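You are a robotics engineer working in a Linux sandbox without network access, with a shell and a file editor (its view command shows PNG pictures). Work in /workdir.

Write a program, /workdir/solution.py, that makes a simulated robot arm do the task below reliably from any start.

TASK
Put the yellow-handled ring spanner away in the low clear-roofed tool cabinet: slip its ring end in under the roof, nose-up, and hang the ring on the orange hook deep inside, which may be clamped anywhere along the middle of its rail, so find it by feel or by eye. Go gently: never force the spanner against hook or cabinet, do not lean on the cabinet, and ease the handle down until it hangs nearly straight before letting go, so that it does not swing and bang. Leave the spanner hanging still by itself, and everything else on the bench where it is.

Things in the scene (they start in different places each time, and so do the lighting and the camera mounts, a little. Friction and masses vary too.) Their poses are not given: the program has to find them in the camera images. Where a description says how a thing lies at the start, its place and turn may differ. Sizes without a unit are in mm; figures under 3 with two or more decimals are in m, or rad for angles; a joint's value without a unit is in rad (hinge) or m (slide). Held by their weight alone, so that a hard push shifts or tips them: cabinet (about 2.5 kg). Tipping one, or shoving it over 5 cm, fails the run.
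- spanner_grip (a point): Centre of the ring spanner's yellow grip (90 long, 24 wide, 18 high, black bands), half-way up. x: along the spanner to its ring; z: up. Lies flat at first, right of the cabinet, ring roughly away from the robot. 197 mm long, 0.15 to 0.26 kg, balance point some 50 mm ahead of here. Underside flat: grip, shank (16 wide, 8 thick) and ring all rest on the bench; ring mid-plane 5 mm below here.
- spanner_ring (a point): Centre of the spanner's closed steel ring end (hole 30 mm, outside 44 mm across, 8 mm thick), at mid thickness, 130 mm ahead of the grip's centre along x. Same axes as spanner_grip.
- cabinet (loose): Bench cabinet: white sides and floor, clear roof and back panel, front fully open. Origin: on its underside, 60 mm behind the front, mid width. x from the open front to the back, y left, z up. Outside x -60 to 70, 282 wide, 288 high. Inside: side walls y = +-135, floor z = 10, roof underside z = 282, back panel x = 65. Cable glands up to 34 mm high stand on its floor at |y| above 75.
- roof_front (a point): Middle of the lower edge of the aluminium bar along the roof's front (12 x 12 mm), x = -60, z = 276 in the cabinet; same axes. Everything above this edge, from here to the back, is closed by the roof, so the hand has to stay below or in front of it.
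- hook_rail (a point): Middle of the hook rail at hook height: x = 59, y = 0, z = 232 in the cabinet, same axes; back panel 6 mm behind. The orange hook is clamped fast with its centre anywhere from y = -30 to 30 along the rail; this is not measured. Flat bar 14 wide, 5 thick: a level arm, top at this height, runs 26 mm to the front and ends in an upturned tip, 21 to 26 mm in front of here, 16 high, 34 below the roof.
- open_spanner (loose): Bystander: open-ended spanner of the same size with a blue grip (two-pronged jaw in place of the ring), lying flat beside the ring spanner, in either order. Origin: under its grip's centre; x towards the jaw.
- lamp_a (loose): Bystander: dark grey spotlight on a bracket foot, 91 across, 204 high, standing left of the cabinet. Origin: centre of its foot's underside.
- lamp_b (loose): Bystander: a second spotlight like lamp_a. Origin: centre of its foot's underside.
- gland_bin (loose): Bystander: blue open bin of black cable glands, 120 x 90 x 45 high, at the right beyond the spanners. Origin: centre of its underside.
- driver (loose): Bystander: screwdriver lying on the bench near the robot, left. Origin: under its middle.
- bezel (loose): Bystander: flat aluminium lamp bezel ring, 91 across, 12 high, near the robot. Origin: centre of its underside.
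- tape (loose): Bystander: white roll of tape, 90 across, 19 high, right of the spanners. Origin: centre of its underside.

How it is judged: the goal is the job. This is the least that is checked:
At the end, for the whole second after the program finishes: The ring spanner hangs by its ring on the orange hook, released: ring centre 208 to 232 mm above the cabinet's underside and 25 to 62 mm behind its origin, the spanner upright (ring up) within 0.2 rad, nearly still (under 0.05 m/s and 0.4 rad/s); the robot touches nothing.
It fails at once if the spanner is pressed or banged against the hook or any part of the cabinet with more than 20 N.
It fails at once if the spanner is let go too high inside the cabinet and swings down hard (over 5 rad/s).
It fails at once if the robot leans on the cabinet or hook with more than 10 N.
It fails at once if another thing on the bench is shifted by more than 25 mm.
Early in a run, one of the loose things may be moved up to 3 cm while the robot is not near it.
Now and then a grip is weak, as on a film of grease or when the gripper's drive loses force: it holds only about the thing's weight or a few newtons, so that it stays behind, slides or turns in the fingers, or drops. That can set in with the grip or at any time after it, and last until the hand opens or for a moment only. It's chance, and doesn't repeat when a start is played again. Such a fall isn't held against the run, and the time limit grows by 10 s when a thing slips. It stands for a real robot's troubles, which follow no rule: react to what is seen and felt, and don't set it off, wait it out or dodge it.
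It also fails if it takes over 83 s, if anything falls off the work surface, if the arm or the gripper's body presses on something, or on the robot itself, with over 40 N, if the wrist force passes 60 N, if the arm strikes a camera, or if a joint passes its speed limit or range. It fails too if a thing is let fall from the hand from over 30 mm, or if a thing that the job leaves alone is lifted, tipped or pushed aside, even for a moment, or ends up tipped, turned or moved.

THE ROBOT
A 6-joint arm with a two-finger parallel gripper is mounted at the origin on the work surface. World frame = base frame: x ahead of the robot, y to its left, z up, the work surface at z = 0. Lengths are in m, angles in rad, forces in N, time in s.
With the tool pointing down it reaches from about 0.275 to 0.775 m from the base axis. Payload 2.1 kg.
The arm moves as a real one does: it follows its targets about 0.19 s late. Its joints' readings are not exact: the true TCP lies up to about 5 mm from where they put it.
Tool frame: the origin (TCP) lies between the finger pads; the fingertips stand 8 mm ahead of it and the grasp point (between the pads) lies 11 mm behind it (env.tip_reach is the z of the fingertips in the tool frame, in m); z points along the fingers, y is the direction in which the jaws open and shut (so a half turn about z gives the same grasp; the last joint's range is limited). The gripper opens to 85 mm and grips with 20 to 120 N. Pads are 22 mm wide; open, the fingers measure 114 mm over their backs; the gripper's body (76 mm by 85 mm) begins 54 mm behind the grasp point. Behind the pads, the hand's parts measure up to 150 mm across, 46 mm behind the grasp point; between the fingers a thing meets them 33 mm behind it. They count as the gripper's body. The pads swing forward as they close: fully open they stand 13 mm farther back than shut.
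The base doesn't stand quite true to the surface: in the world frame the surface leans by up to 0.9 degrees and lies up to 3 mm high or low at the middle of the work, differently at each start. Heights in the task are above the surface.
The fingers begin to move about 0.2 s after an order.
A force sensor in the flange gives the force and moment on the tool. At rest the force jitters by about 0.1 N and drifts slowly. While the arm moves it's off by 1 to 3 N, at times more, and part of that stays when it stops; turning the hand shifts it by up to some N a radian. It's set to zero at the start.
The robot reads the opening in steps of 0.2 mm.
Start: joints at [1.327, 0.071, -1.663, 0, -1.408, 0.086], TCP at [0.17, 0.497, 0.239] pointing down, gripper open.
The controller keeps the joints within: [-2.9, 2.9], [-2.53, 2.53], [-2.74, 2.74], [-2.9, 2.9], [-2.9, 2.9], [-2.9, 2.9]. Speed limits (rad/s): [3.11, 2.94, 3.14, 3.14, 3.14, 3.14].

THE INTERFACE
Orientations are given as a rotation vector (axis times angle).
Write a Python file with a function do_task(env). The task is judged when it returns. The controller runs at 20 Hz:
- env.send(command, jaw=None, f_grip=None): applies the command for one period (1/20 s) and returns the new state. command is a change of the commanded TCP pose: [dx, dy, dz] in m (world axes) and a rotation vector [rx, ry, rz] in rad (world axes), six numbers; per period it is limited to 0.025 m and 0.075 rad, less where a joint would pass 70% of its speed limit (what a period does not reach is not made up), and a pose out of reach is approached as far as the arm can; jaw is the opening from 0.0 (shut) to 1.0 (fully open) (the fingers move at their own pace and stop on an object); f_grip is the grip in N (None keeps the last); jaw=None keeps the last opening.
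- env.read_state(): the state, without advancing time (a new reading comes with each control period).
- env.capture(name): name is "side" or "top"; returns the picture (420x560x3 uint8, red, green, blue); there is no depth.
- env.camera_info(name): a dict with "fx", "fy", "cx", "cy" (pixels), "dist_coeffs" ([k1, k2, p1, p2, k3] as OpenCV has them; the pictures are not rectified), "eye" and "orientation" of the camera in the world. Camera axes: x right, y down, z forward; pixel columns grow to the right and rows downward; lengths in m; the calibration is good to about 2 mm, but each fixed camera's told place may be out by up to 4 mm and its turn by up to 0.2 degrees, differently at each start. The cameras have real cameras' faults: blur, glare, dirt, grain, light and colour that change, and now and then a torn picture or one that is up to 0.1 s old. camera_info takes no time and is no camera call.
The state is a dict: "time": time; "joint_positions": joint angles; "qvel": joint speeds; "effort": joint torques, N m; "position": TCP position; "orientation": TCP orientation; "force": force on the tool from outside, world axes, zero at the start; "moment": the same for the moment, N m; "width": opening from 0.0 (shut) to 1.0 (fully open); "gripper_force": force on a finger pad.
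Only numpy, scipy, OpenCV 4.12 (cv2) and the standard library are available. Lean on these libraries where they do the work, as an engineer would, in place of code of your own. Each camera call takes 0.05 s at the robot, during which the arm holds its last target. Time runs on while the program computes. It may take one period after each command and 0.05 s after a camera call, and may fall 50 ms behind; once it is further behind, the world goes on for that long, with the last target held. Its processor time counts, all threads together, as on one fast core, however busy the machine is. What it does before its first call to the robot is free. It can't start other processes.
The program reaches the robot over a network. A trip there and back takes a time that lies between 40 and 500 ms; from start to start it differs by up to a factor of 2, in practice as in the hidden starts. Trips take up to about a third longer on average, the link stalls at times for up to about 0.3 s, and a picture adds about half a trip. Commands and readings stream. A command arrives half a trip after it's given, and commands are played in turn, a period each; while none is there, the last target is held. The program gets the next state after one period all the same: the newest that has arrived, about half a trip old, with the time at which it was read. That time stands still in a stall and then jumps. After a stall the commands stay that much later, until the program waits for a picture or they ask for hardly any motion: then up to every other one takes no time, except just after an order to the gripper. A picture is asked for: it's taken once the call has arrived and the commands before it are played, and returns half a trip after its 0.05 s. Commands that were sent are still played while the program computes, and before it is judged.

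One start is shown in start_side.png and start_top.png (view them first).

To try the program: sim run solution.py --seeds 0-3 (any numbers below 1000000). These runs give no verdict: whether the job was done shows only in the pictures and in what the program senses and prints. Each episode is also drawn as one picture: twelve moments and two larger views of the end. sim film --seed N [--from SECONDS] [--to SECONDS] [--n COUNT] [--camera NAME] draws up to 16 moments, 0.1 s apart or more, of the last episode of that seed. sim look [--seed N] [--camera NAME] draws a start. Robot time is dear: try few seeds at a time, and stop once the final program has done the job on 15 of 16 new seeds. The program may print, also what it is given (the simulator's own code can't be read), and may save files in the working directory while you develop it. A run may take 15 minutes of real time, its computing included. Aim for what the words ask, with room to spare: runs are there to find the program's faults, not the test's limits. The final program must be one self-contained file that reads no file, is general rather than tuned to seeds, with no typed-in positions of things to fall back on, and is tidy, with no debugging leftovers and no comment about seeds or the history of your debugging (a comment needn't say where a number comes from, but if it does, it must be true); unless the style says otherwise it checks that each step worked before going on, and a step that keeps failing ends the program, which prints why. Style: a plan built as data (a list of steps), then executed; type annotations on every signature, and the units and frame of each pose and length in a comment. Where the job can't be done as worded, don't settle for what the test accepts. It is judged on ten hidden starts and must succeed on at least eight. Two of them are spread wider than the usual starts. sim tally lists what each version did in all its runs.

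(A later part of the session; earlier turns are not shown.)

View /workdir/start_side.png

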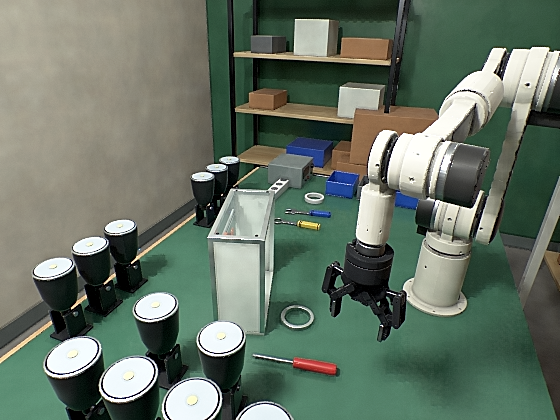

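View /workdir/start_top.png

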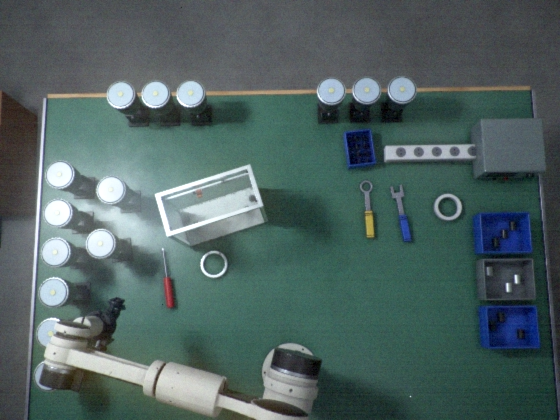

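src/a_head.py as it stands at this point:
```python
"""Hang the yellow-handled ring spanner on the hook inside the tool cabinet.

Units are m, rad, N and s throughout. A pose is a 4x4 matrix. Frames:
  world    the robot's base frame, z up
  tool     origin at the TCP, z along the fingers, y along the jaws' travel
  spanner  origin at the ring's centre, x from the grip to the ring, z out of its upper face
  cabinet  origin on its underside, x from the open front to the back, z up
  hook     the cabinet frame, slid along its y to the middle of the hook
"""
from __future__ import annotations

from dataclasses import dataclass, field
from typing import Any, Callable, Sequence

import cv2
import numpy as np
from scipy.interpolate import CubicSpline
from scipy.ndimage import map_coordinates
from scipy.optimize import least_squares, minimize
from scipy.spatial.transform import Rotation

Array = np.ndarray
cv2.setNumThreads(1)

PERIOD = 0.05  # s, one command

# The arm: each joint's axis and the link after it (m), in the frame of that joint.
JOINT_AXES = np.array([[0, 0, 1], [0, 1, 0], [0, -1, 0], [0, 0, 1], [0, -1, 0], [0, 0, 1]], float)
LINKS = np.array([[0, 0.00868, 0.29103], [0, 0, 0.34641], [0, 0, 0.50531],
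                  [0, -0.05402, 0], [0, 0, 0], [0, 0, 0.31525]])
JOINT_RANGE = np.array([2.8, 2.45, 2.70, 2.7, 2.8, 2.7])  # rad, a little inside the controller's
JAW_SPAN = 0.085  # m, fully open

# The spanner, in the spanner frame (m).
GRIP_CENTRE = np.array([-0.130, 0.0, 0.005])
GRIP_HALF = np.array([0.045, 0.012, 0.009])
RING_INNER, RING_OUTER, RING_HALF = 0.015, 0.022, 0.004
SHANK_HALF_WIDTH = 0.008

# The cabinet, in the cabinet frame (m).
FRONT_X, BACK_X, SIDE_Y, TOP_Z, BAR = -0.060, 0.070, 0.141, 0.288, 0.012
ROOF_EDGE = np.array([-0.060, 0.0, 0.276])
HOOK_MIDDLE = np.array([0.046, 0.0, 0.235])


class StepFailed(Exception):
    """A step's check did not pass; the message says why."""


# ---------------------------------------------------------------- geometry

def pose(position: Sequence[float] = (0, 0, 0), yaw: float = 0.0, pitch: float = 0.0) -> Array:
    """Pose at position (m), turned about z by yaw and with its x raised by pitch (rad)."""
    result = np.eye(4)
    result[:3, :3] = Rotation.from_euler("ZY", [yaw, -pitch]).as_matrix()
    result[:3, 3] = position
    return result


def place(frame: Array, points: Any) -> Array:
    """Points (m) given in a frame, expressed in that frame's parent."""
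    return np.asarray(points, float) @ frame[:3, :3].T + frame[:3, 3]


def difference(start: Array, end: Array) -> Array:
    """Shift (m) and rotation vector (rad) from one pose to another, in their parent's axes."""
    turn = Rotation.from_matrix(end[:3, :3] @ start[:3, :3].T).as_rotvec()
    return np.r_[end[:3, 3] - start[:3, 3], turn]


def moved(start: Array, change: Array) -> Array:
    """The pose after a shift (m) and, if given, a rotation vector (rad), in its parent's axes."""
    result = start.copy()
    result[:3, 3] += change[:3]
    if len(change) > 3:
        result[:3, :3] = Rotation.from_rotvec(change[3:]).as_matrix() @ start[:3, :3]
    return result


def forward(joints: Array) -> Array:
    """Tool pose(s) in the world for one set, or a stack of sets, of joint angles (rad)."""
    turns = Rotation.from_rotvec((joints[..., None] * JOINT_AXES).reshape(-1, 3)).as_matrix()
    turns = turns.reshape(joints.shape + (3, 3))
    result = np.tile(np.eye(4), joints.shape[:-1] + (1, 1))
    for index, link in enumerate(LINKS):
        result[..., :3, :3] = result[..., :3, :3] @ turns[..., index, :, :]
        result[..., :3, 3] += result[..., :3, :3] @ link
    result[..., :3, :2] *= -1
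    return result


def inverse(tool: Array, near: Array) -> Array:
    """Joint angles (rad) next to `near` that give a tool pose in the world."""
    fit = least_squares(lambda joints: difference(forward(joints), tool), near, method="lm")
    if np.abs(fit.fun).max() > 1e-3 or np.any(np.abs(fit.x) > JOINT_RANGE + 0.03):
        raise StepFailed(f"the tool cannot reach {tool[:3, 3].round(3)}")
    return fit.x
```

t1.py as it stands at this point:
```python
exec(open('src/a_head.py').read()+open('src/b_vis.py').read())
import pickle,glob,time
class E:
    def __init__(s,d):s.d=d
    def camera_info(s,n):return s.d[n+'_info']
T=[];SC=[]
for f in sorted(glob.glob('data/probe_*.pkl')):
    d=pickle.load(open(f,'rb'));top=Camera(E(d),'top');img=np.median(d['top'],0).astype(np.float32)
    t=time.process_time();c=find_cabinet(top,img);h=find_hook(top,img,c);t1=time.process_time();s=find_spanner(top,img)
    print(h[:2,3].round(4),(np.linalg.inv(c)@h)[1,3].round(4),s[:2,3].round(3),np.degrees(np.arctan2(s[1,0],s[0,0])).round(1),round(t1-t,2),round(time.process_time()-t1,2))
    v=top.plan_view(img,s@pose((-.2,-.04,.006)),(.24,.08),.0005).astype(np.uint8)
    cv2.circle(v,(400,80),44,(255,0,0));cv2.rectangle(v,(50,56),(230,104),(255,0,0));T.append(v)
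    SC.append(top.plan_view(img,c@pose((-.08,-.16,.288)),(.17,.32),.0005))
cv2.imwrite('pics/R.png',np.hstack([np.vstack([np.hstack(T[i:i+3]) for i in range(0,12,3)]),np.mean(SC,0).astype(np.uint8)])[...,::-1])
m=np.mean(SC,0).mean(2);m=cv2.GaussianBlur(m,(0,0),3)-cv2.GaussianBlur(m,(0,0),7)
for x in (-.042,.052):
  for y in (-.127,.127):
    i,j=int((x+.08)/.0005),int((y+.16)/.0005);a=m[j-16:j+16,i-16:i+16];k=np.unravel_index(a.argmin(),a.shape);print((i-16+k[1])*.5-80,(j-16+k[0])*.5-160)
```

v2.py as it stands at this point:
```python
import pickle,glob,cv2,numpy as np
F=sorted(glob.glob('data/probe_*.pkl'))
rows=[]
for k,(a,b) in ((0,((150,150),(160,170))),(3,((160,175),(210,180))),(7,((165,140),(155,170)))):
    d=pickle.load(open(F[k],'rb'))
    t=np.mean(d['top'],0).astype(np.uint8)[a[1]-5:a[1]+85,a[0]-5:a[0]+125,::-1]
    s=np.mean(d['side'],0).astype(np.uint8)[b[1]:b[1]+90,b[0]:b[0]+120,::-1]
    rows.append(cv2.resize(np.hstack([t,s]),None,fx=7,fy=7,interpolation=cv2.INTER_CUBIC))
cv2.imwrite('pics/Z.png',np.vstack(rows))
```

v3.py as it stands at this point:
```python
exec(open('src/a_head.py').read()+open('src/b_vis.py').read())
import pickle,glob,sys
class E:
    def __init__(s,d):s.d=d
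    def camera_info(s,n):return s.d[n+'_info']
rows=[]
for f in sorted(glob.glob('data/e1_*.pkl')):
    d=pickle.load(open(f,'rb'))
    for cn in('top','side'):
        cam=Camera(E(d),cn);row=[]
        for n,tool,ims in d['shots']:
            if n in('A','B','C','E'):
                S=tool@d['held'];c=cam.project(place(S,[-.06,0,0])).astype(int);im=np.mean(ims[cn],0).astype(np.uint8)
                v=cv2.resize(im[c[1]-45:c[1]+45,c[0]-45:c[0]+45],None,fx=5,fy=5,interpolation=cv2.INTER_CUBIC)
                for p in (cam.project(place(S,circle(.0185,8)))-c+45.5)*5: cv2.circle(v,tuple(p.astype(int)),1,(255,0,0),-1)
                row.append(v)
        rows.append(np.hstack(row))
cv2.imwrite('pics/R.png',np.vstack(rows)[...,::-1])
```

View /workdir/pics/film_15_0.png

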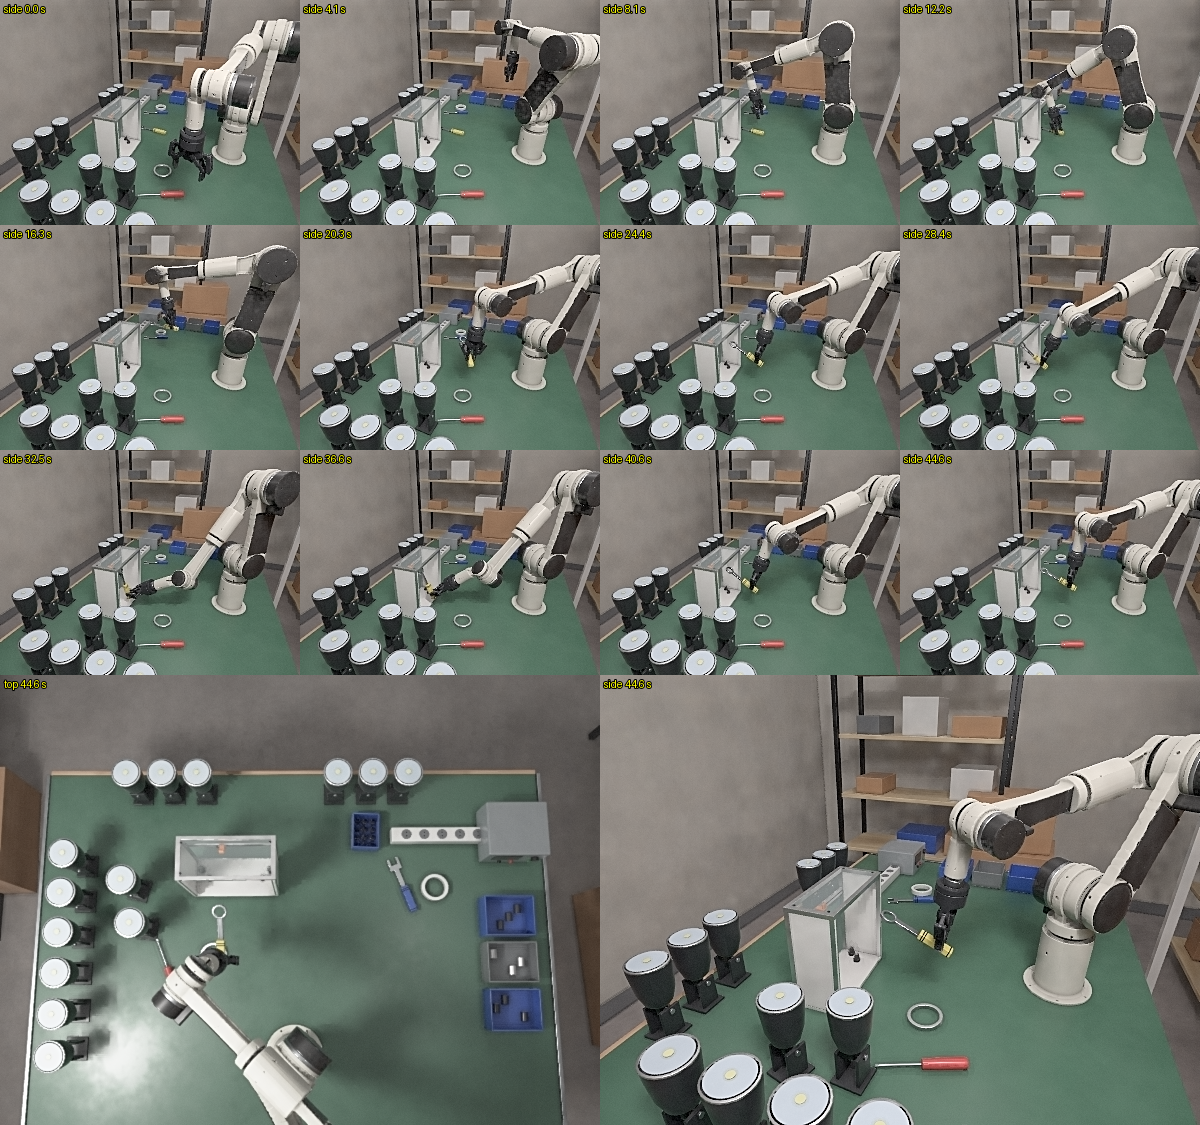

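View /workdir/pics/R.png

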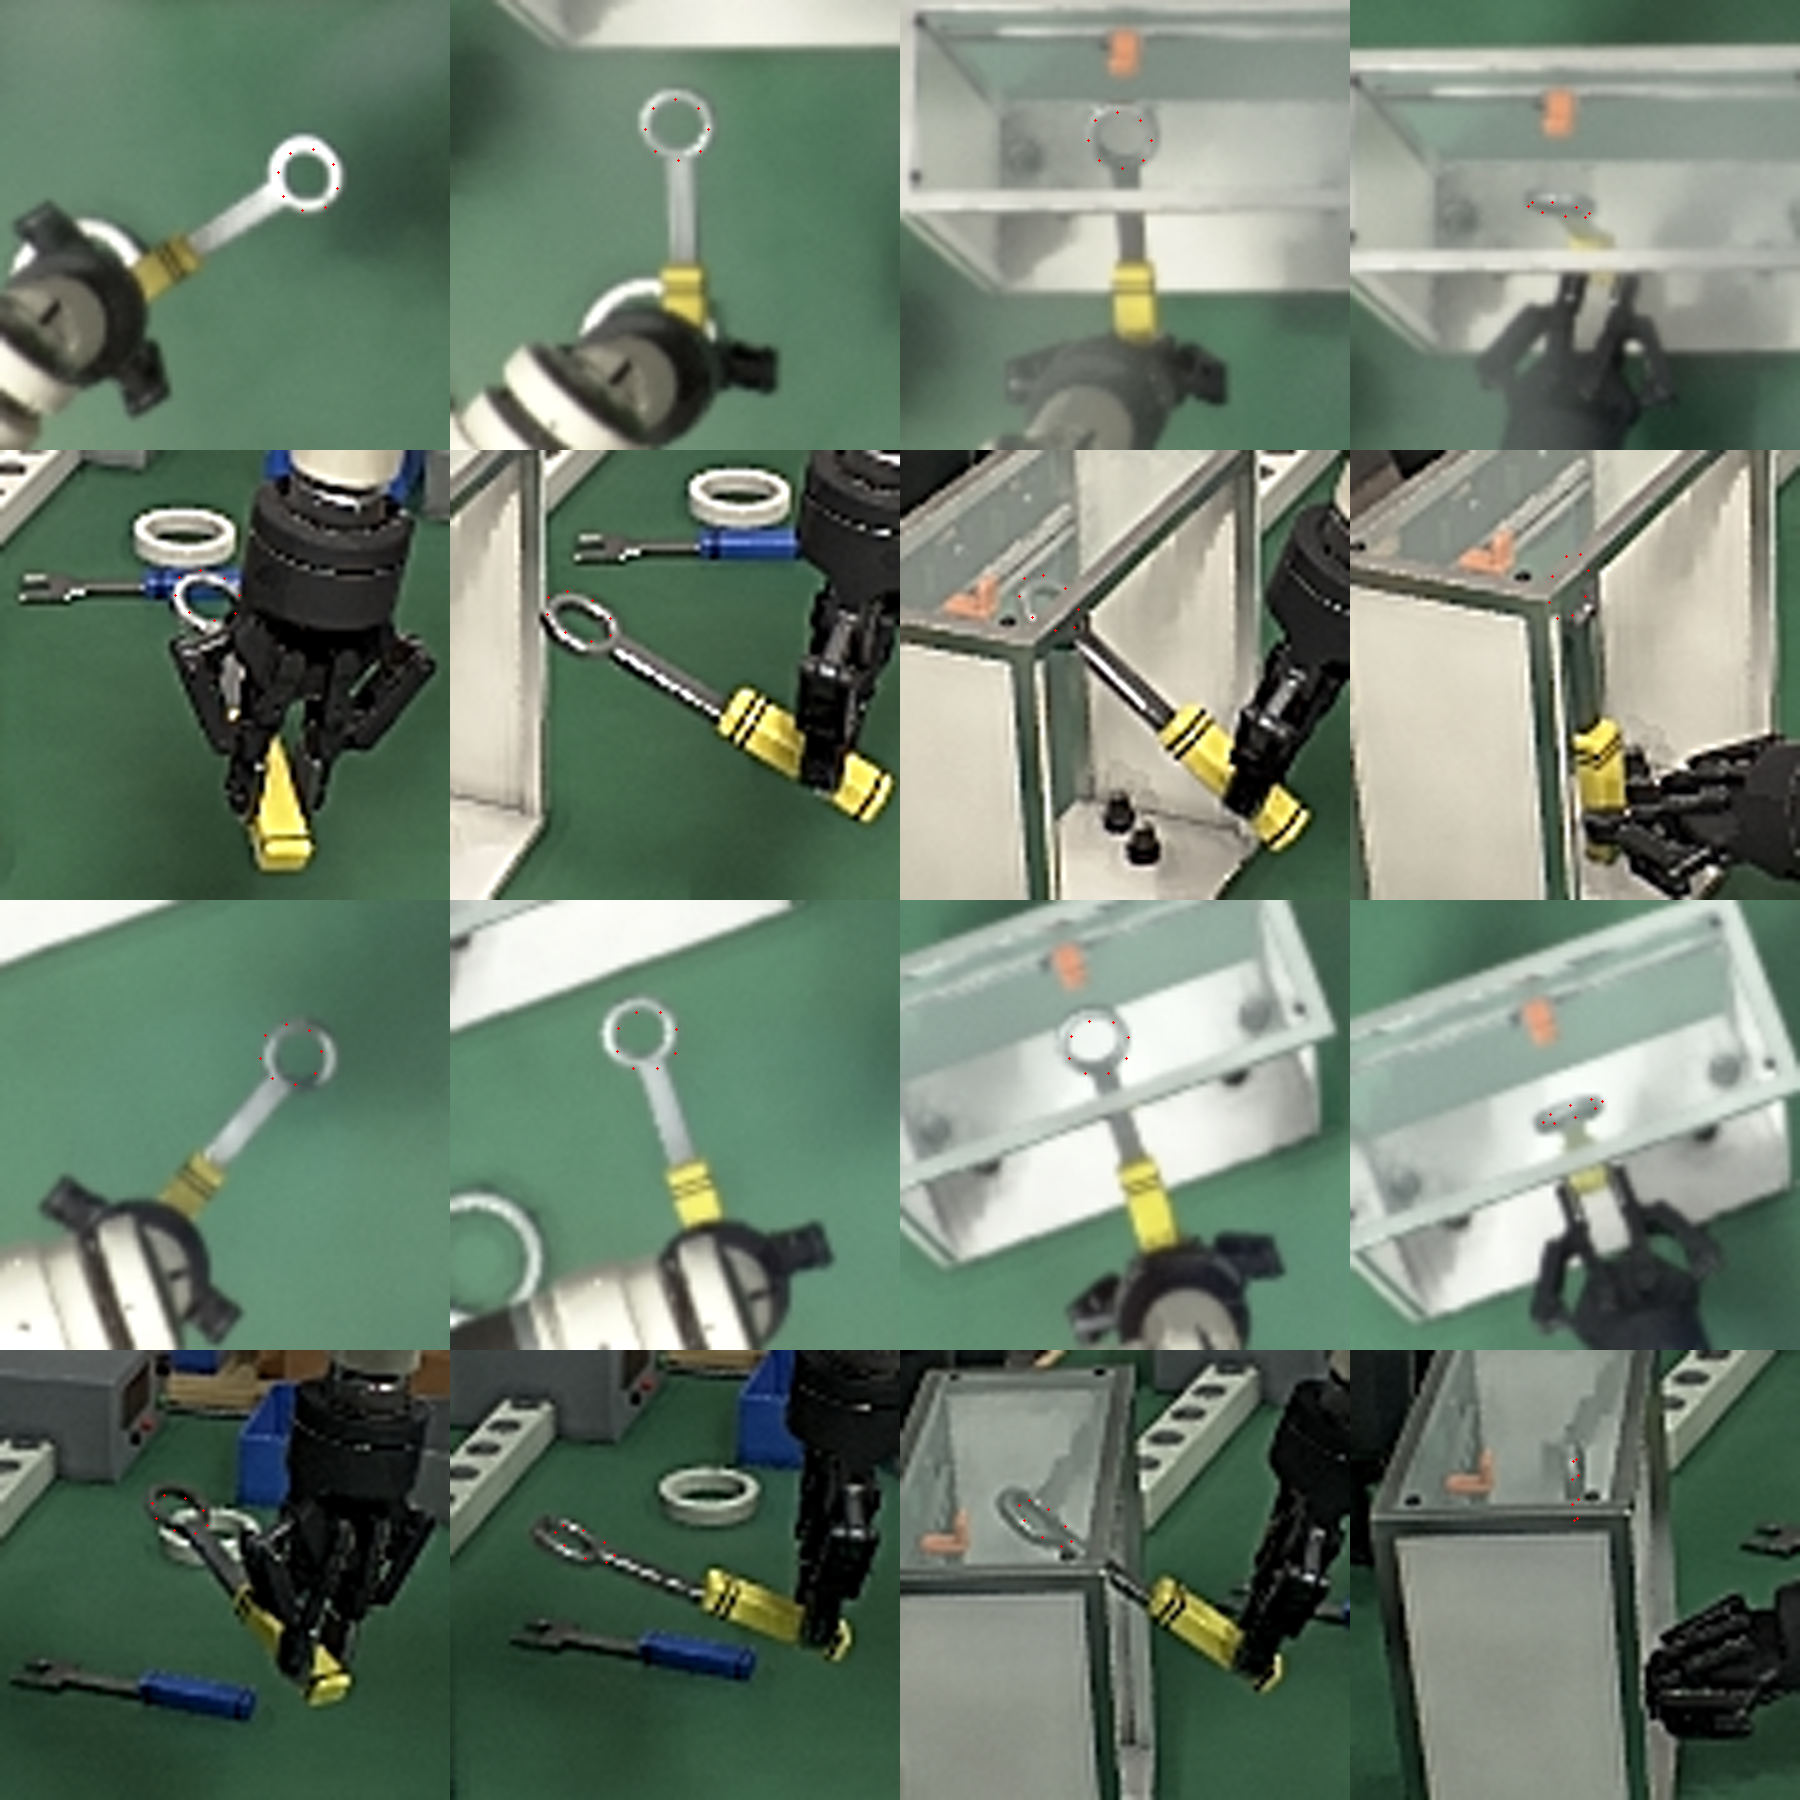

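```bash
cd /workdir; cat > src/b2_vis.py <<'E'

def align_side(side: Camera, image: Array, cabinet: Array) -> None:
    """Shift the side camera's eye until it sees the roof's four black screws where the top camera put them."""
    grey = np.log(image.mean(axis=2) + 15)
    dots = cv2.morphologyEx(cv2.GaussianBlur(grey, (0, 0), 0.6), cv2.MORPH_BLACKHAT, np.ones((5, 5), np.uint8))
    dots = cv2.GaussianBlur(dots, (0, 0), 0.6)
    screws = place(cabinet, ROOF_SCREWS)
    pixels = side.project(screws)
    around = np.array([[0, 2.2], [0, -2.2], [2.2, 0], [-2.2, 0]])

    def spottiness(at: Array) -> Array:
        """How much darker each pixel is than its darkest side, which is little on a line."""
        return sample(dots, at) - sample(dots, at[..., None, :] + around).max(axis=-1)

    shifts = np.stack(np.meshgrid(*[np.arange(-7, 7.1, 0.25)] * 2), -1).reshape(-1, 2)
    shift = shifts[np.sqrt(np.maximum(spottiness(pixels + shifts[:, None]), 0)).sum(axis=1).argmax()]
    fits = [climb(lambda at: float(sample(dots, at[None])[0]), pixel + shift, np.full(2, 0.4)) for pixel in pixels]
    found = np.array([at for at, _ in fits])
    good = (np.linalg.norm(found - pixels - shift, axis=1) < 1.5) & (spottiness(found) > 0.02)
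    DBG.append((found - pixels, spottiness(found)))
    if good.sum() < 3:
        raise StepFailed("the side camera does not see the roof's screws")
    depths = (screws[good] - side.eye) @ side.axes[:, 2]
    offsets = (found - pixels)[good] * depths[:, None] / np.diag(side.matrix)[:2]
    side.eye -= side.axes[:, :2] @ offsets.mean(axis=0)


def spanner_outline(camera: Camera, spanner: Array, reach: float) -> tuple[Array, Array]:
    """Pixels on the outline of a spanner at a world pose, and the outward unit normals there.

    Ring, shank and grip are taken as tubes. The grip is drawn back to spanner x = `reach` (m).
    """
    ring = circle((RING_INNER + RING_OUTER) / 2, 28)
    ring = ring[ring[:, 0] > -0.016]
    shank = np.c_[np.linspace(-0.080, -0.028, 10), np.zeros((10, 2))]
    grip = np.c_[np.arange(-0.089, reach, -0.004)] * [1, 0, 0] + GRIP_CENTRE * [0, 0, 1]
    middles = np.vstack([ring, shank, grip])
    counts = [len(ring), len(shank), len(grip)]
    across = np.vstack([ring / np.linalg.norm(ring, axis=1)[:, None], np.tile([0, 1, 0], (sum(counts[1:]), 1))])
    up = np.array([0, 0, 1.0])
    wide, high = np.repeat([[(RING_OUTER - RING_INNER) / 2, RING_HALF], [SHANK_HALF_WIDTH, RING_HALF],
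                            GRIP_HALF[1:]], counts, axis=0).T[..., None]
    centre, *ends = camera.project(place(spanner, [middles, middles + 0.001 * np.cross(up, across),
                                                   middles + wide * across, middles + high * up]))
    tangent, sideways, upward = ends - centre
    normal = tangent[:, ::-1] * [1, -1] / np.linalg.norm(tangent, axis=1)[:, None]
    half = np.linalg.norm([np.sum(sideways * normal, 1), np.sum(upward * normal, 1)], 1.4, axis=0)[:, None]
    return np.vstack([centre + half * normal, centre - half * normal]), np.vstack([normal, -normal])


def edge_strength(image: Array, pixels: Array, normals: Array) -> Array:
    """Mean change of colour across an outline (or a stack of them), damped so that glints count little."""
    steps = [sample(channel, pixels + 0.6 * normals) - sample(channel, pixels - 0.6 * normals) for channel in image]
    return np.log1p(np.linalg.norm(steps, axis=0) / 0.15).mean(axis=-1)


def sight_spanner(camera: Camera, image: Array, spanner: Array, reach: float, spread: float) -> tuple[Array, Array, float]:
    channels = np.moveaxis(np.log(cv2.GaussianBlur(image, (0, 0), 0.5) + 25), -1, 0)
    channels = np.array([channels.mean(0), 2*(channels[0]-channels[1]), channels[2]-channels[1]])
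    pixels, normals = spanner_outline(camera, spanner, reach)
    marks = camera.project(place(spanner, [[0, 0, 0], GRIP_CENTRE]))
    centre = marks.mean(axis=0)

    def shifted(points: Array, change: Array) -> Array:
        change = change[..., None, :]
        return points + change[..., :2] + change[..., 2:] * (points - centre)[:, ::-1] * [-1, 1]

    span = np.arange(-spread, spread + 0.1, 0.75)
    trials = np.stack(np.meshgrid(span, span, np.linspace(-0.09, 0.09, 7)), -1).reshape(-1, 3)
    scores = edge_strength(channels, shifted(pixels, trials), normals)
    change, best = climb(lambda change: float(edge_strength(channels, shifted(pixels, change), normals)),
                         trials[scores.argmax()], np.array([0.4, 0.4, 0.015]))
    return shifted(marks, change), shifted(pixels, change), best, np.median(scores)

E
python3 - <<'E'
s=open('/workdir/src/a_head.py').read()
s=s.replace("HOOK_MIDDLE =","ROOF_SCREWS = np.array([[x, y, 0.289] for x in (-0.040, 0.051) for y in (-0.1275, 0.1275)])\nHOOK_MIDDLE =")
open('/workdir/src/a_head.py','w').write(s)
E
cat > v4.py <<'E'
DBG=[]
exec(open('src/a_head.py').read()+open('src/b_vis.py').read()+open('src/b2_vis.py').read())
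import pickle,glob,sys,time
np.set_printoptions(precision=2,suppress=True,linewidth=200)
class E:
    def __init__(s,d):s.d=d
    def camera_info(s,n):return s.d[n+'_info']
for f in sorted(glob.glob('data/probe_*.pkl')):
    d=pickle.load(open(f,'rb'));top=Camera(E(d),'top');side=Camera(E(d),'side');c=find_cabinet(top,np.median(d['top'],0).astype(np.float32));e=side.eye.copy()
    try: align_side(side,np.median(d['side'],0).astype(np.float32),c)
    except StepFailed as x: print(x)
    print((side.eye-e)*1e3,(DBG[-1][0]-DBG[-1][0].mean(0)).ravel(),DBG[-1][1])
rows=[]
for f in sorted(glob.glob('data/e1_*.pkl')):
    d=pickle.load(open(f,'rb'));Rh=d['hook'][:3,:3]
    for cn in('top','side'):
        cam=Camera(E(d),cn);row=[]
        if cn=='side': align_side(cam,np.mean(d['shots'][0][2]['side'],0).astype(np.float32),d['cab'])
        for n,tool,ims in d['shots']:
            if n in('A','B','C','B2') or (cn=='top' and n in ('D','D2')):
                S=tool@d['held'];c=cam.project(place(S,[-.06,0,0])).astype(int);im=np.mean(ims[cn],0).astype(np.float32)
                t=time.process_time();m,px,sc,md=sight_spanner(cam,im,S,-.11 if cn=='top' else -.125,6);t=time.process_time()-t
                p=cam.project(place(S,[[0,0,0],GRIP_CENTRE]));k=((S[:3,3]-cam.eye)@cam.axes[:,2])/cam.matrix[0,0]*1e3
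                print(cn,n,((m-p)*k).ravel(),round(sc,2),round(md,2),round(t,2))
                v=cv2.resize(im[c[1]-35:c[1]+35,c[0]-35:c[0]+35].astype(np.uint8),None,fx=6,fy=6,interpolation=cv2.INTER_CUBIC)
                for p in (px-c+35.5)*6: cv2.circle(v,tuple(p.astype(int)),1,(255,0,0),-1)
                if n[0]!='D':row.append(v)
        rows.append(np.hstack(row))
cv2.imwrite('pics/R.png',np.vstack(rows)[...,::-1])
E
python3 v4.py
```

View /workdir/pics/R.png

```text
the side camera does not see the roof's screws
[0. 0. 0.] [-1.41  0.52  1.32 -0.84 -1.4   0.75  1.49 -0.42] [0.34 0.36 0.24 0.4 ]
[-3.74 -1.18 -0.11] [-0.37 -0.1  -0.16 -0.42  0.07  0.47  0.46  0.05] [0.54 0.56 0.21 0.58]
[3.62 0.63 0.85] [-1.35 -0.62  0.61  0.09 -0.5   0.32  1.25  0.2 ] [0.52 0.89 0.49 0.81]
[ 0.29 -0.75  1.79] [-0.24  0.3  -0.38  0.02  0.46 -0.44  0.16  0.12] [0.3  1.   0.57 0.78]
[ 2.61  0.98 -0.12] [-0.16 -0.03  0.01  0.07 -0.14  0.78  0.3  -0.82] [0.17 0.42 0.11 0.24]
[ 0.94  1.31 -1.91] [-1.39  0.68  0.16 -1.2   0.27  0.84  0.96 -0.32] [0.65 0.85 0.63 0.57]
[-1.12  0.58 -1.89] [ 0.8   0.06 -0.87 -0.41  0.2   0.17 -0.14  0.19] [0.44 0.65 0.51 0.73]
[ 0.55  0.63 -0.77] [ 0.01  0.28 -0.24 -0.29  0.39  0.08 -0.16 -0.07] [0.68 0.58 0.52 0.81]
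[ 0.48  0.16 -0.  ] [ 0.12 -0.5  -0.33 -0.37 -0.07  0.17  0.28  0.7 ] [0.48 0.78 0.62 0.69]
[ 0.74 -1.51  3.26] [-0.13  0.18 -0.44 -0.5   0.25  0.14  0.32  0.18] [0.42 0.5  0.03 0.5 ]
[ 2.05 -4.53  9.95] [ 0.56 -0.61 -0.06  0.31 -0.15 -0.02 -0.36  0.31] [ 0.23  0.57 -0.03  0.27]
[-7.4  -2.34 -0.09] [ 0.17 -0.15 -0.99  0.02  1.29  0.06 -0.47  0.08] [0.23 0.53 0.32 0.42]
top A [-1.24 -2.84 -1.75 -3.62] 1.31 0.54 0.06
top B [-0.52 -2.44  0.66 -2.48] 0.97 0.37 0.06
top C [ 1.42 -4.26  1.74 -4.29] 0.55 0.22 0.06
top D [ 2.14 -2.77  0.34 -2.62] 0.71 0.25 0.05
top D2 [ 2.07 -2.74  0.37 -2.6 ] 0.71 0.25 0.05
top B2 [-0.5  -2.42  0.72 -2.47] 0.97 0.37 0.06
Traceback (most recent call last):
  File "/workdir/v4.py", line 18, in <module>
    if cn=='side': align_side(cam,np.mean(d['shots'][0][2]['side'],0).astype(np.float32),d['cab'])
                   ~~~~~~~~~~^^^^^^^^^^^^^^^^^^^^^^^^^^^^^^^^^^^^^^^^^^^^^^^^^^^^^^^^^^^^^^^^^^^^^
  File "<string>", line 303, in align_side
StepFailed: the side camera does not see the roof's screws
```

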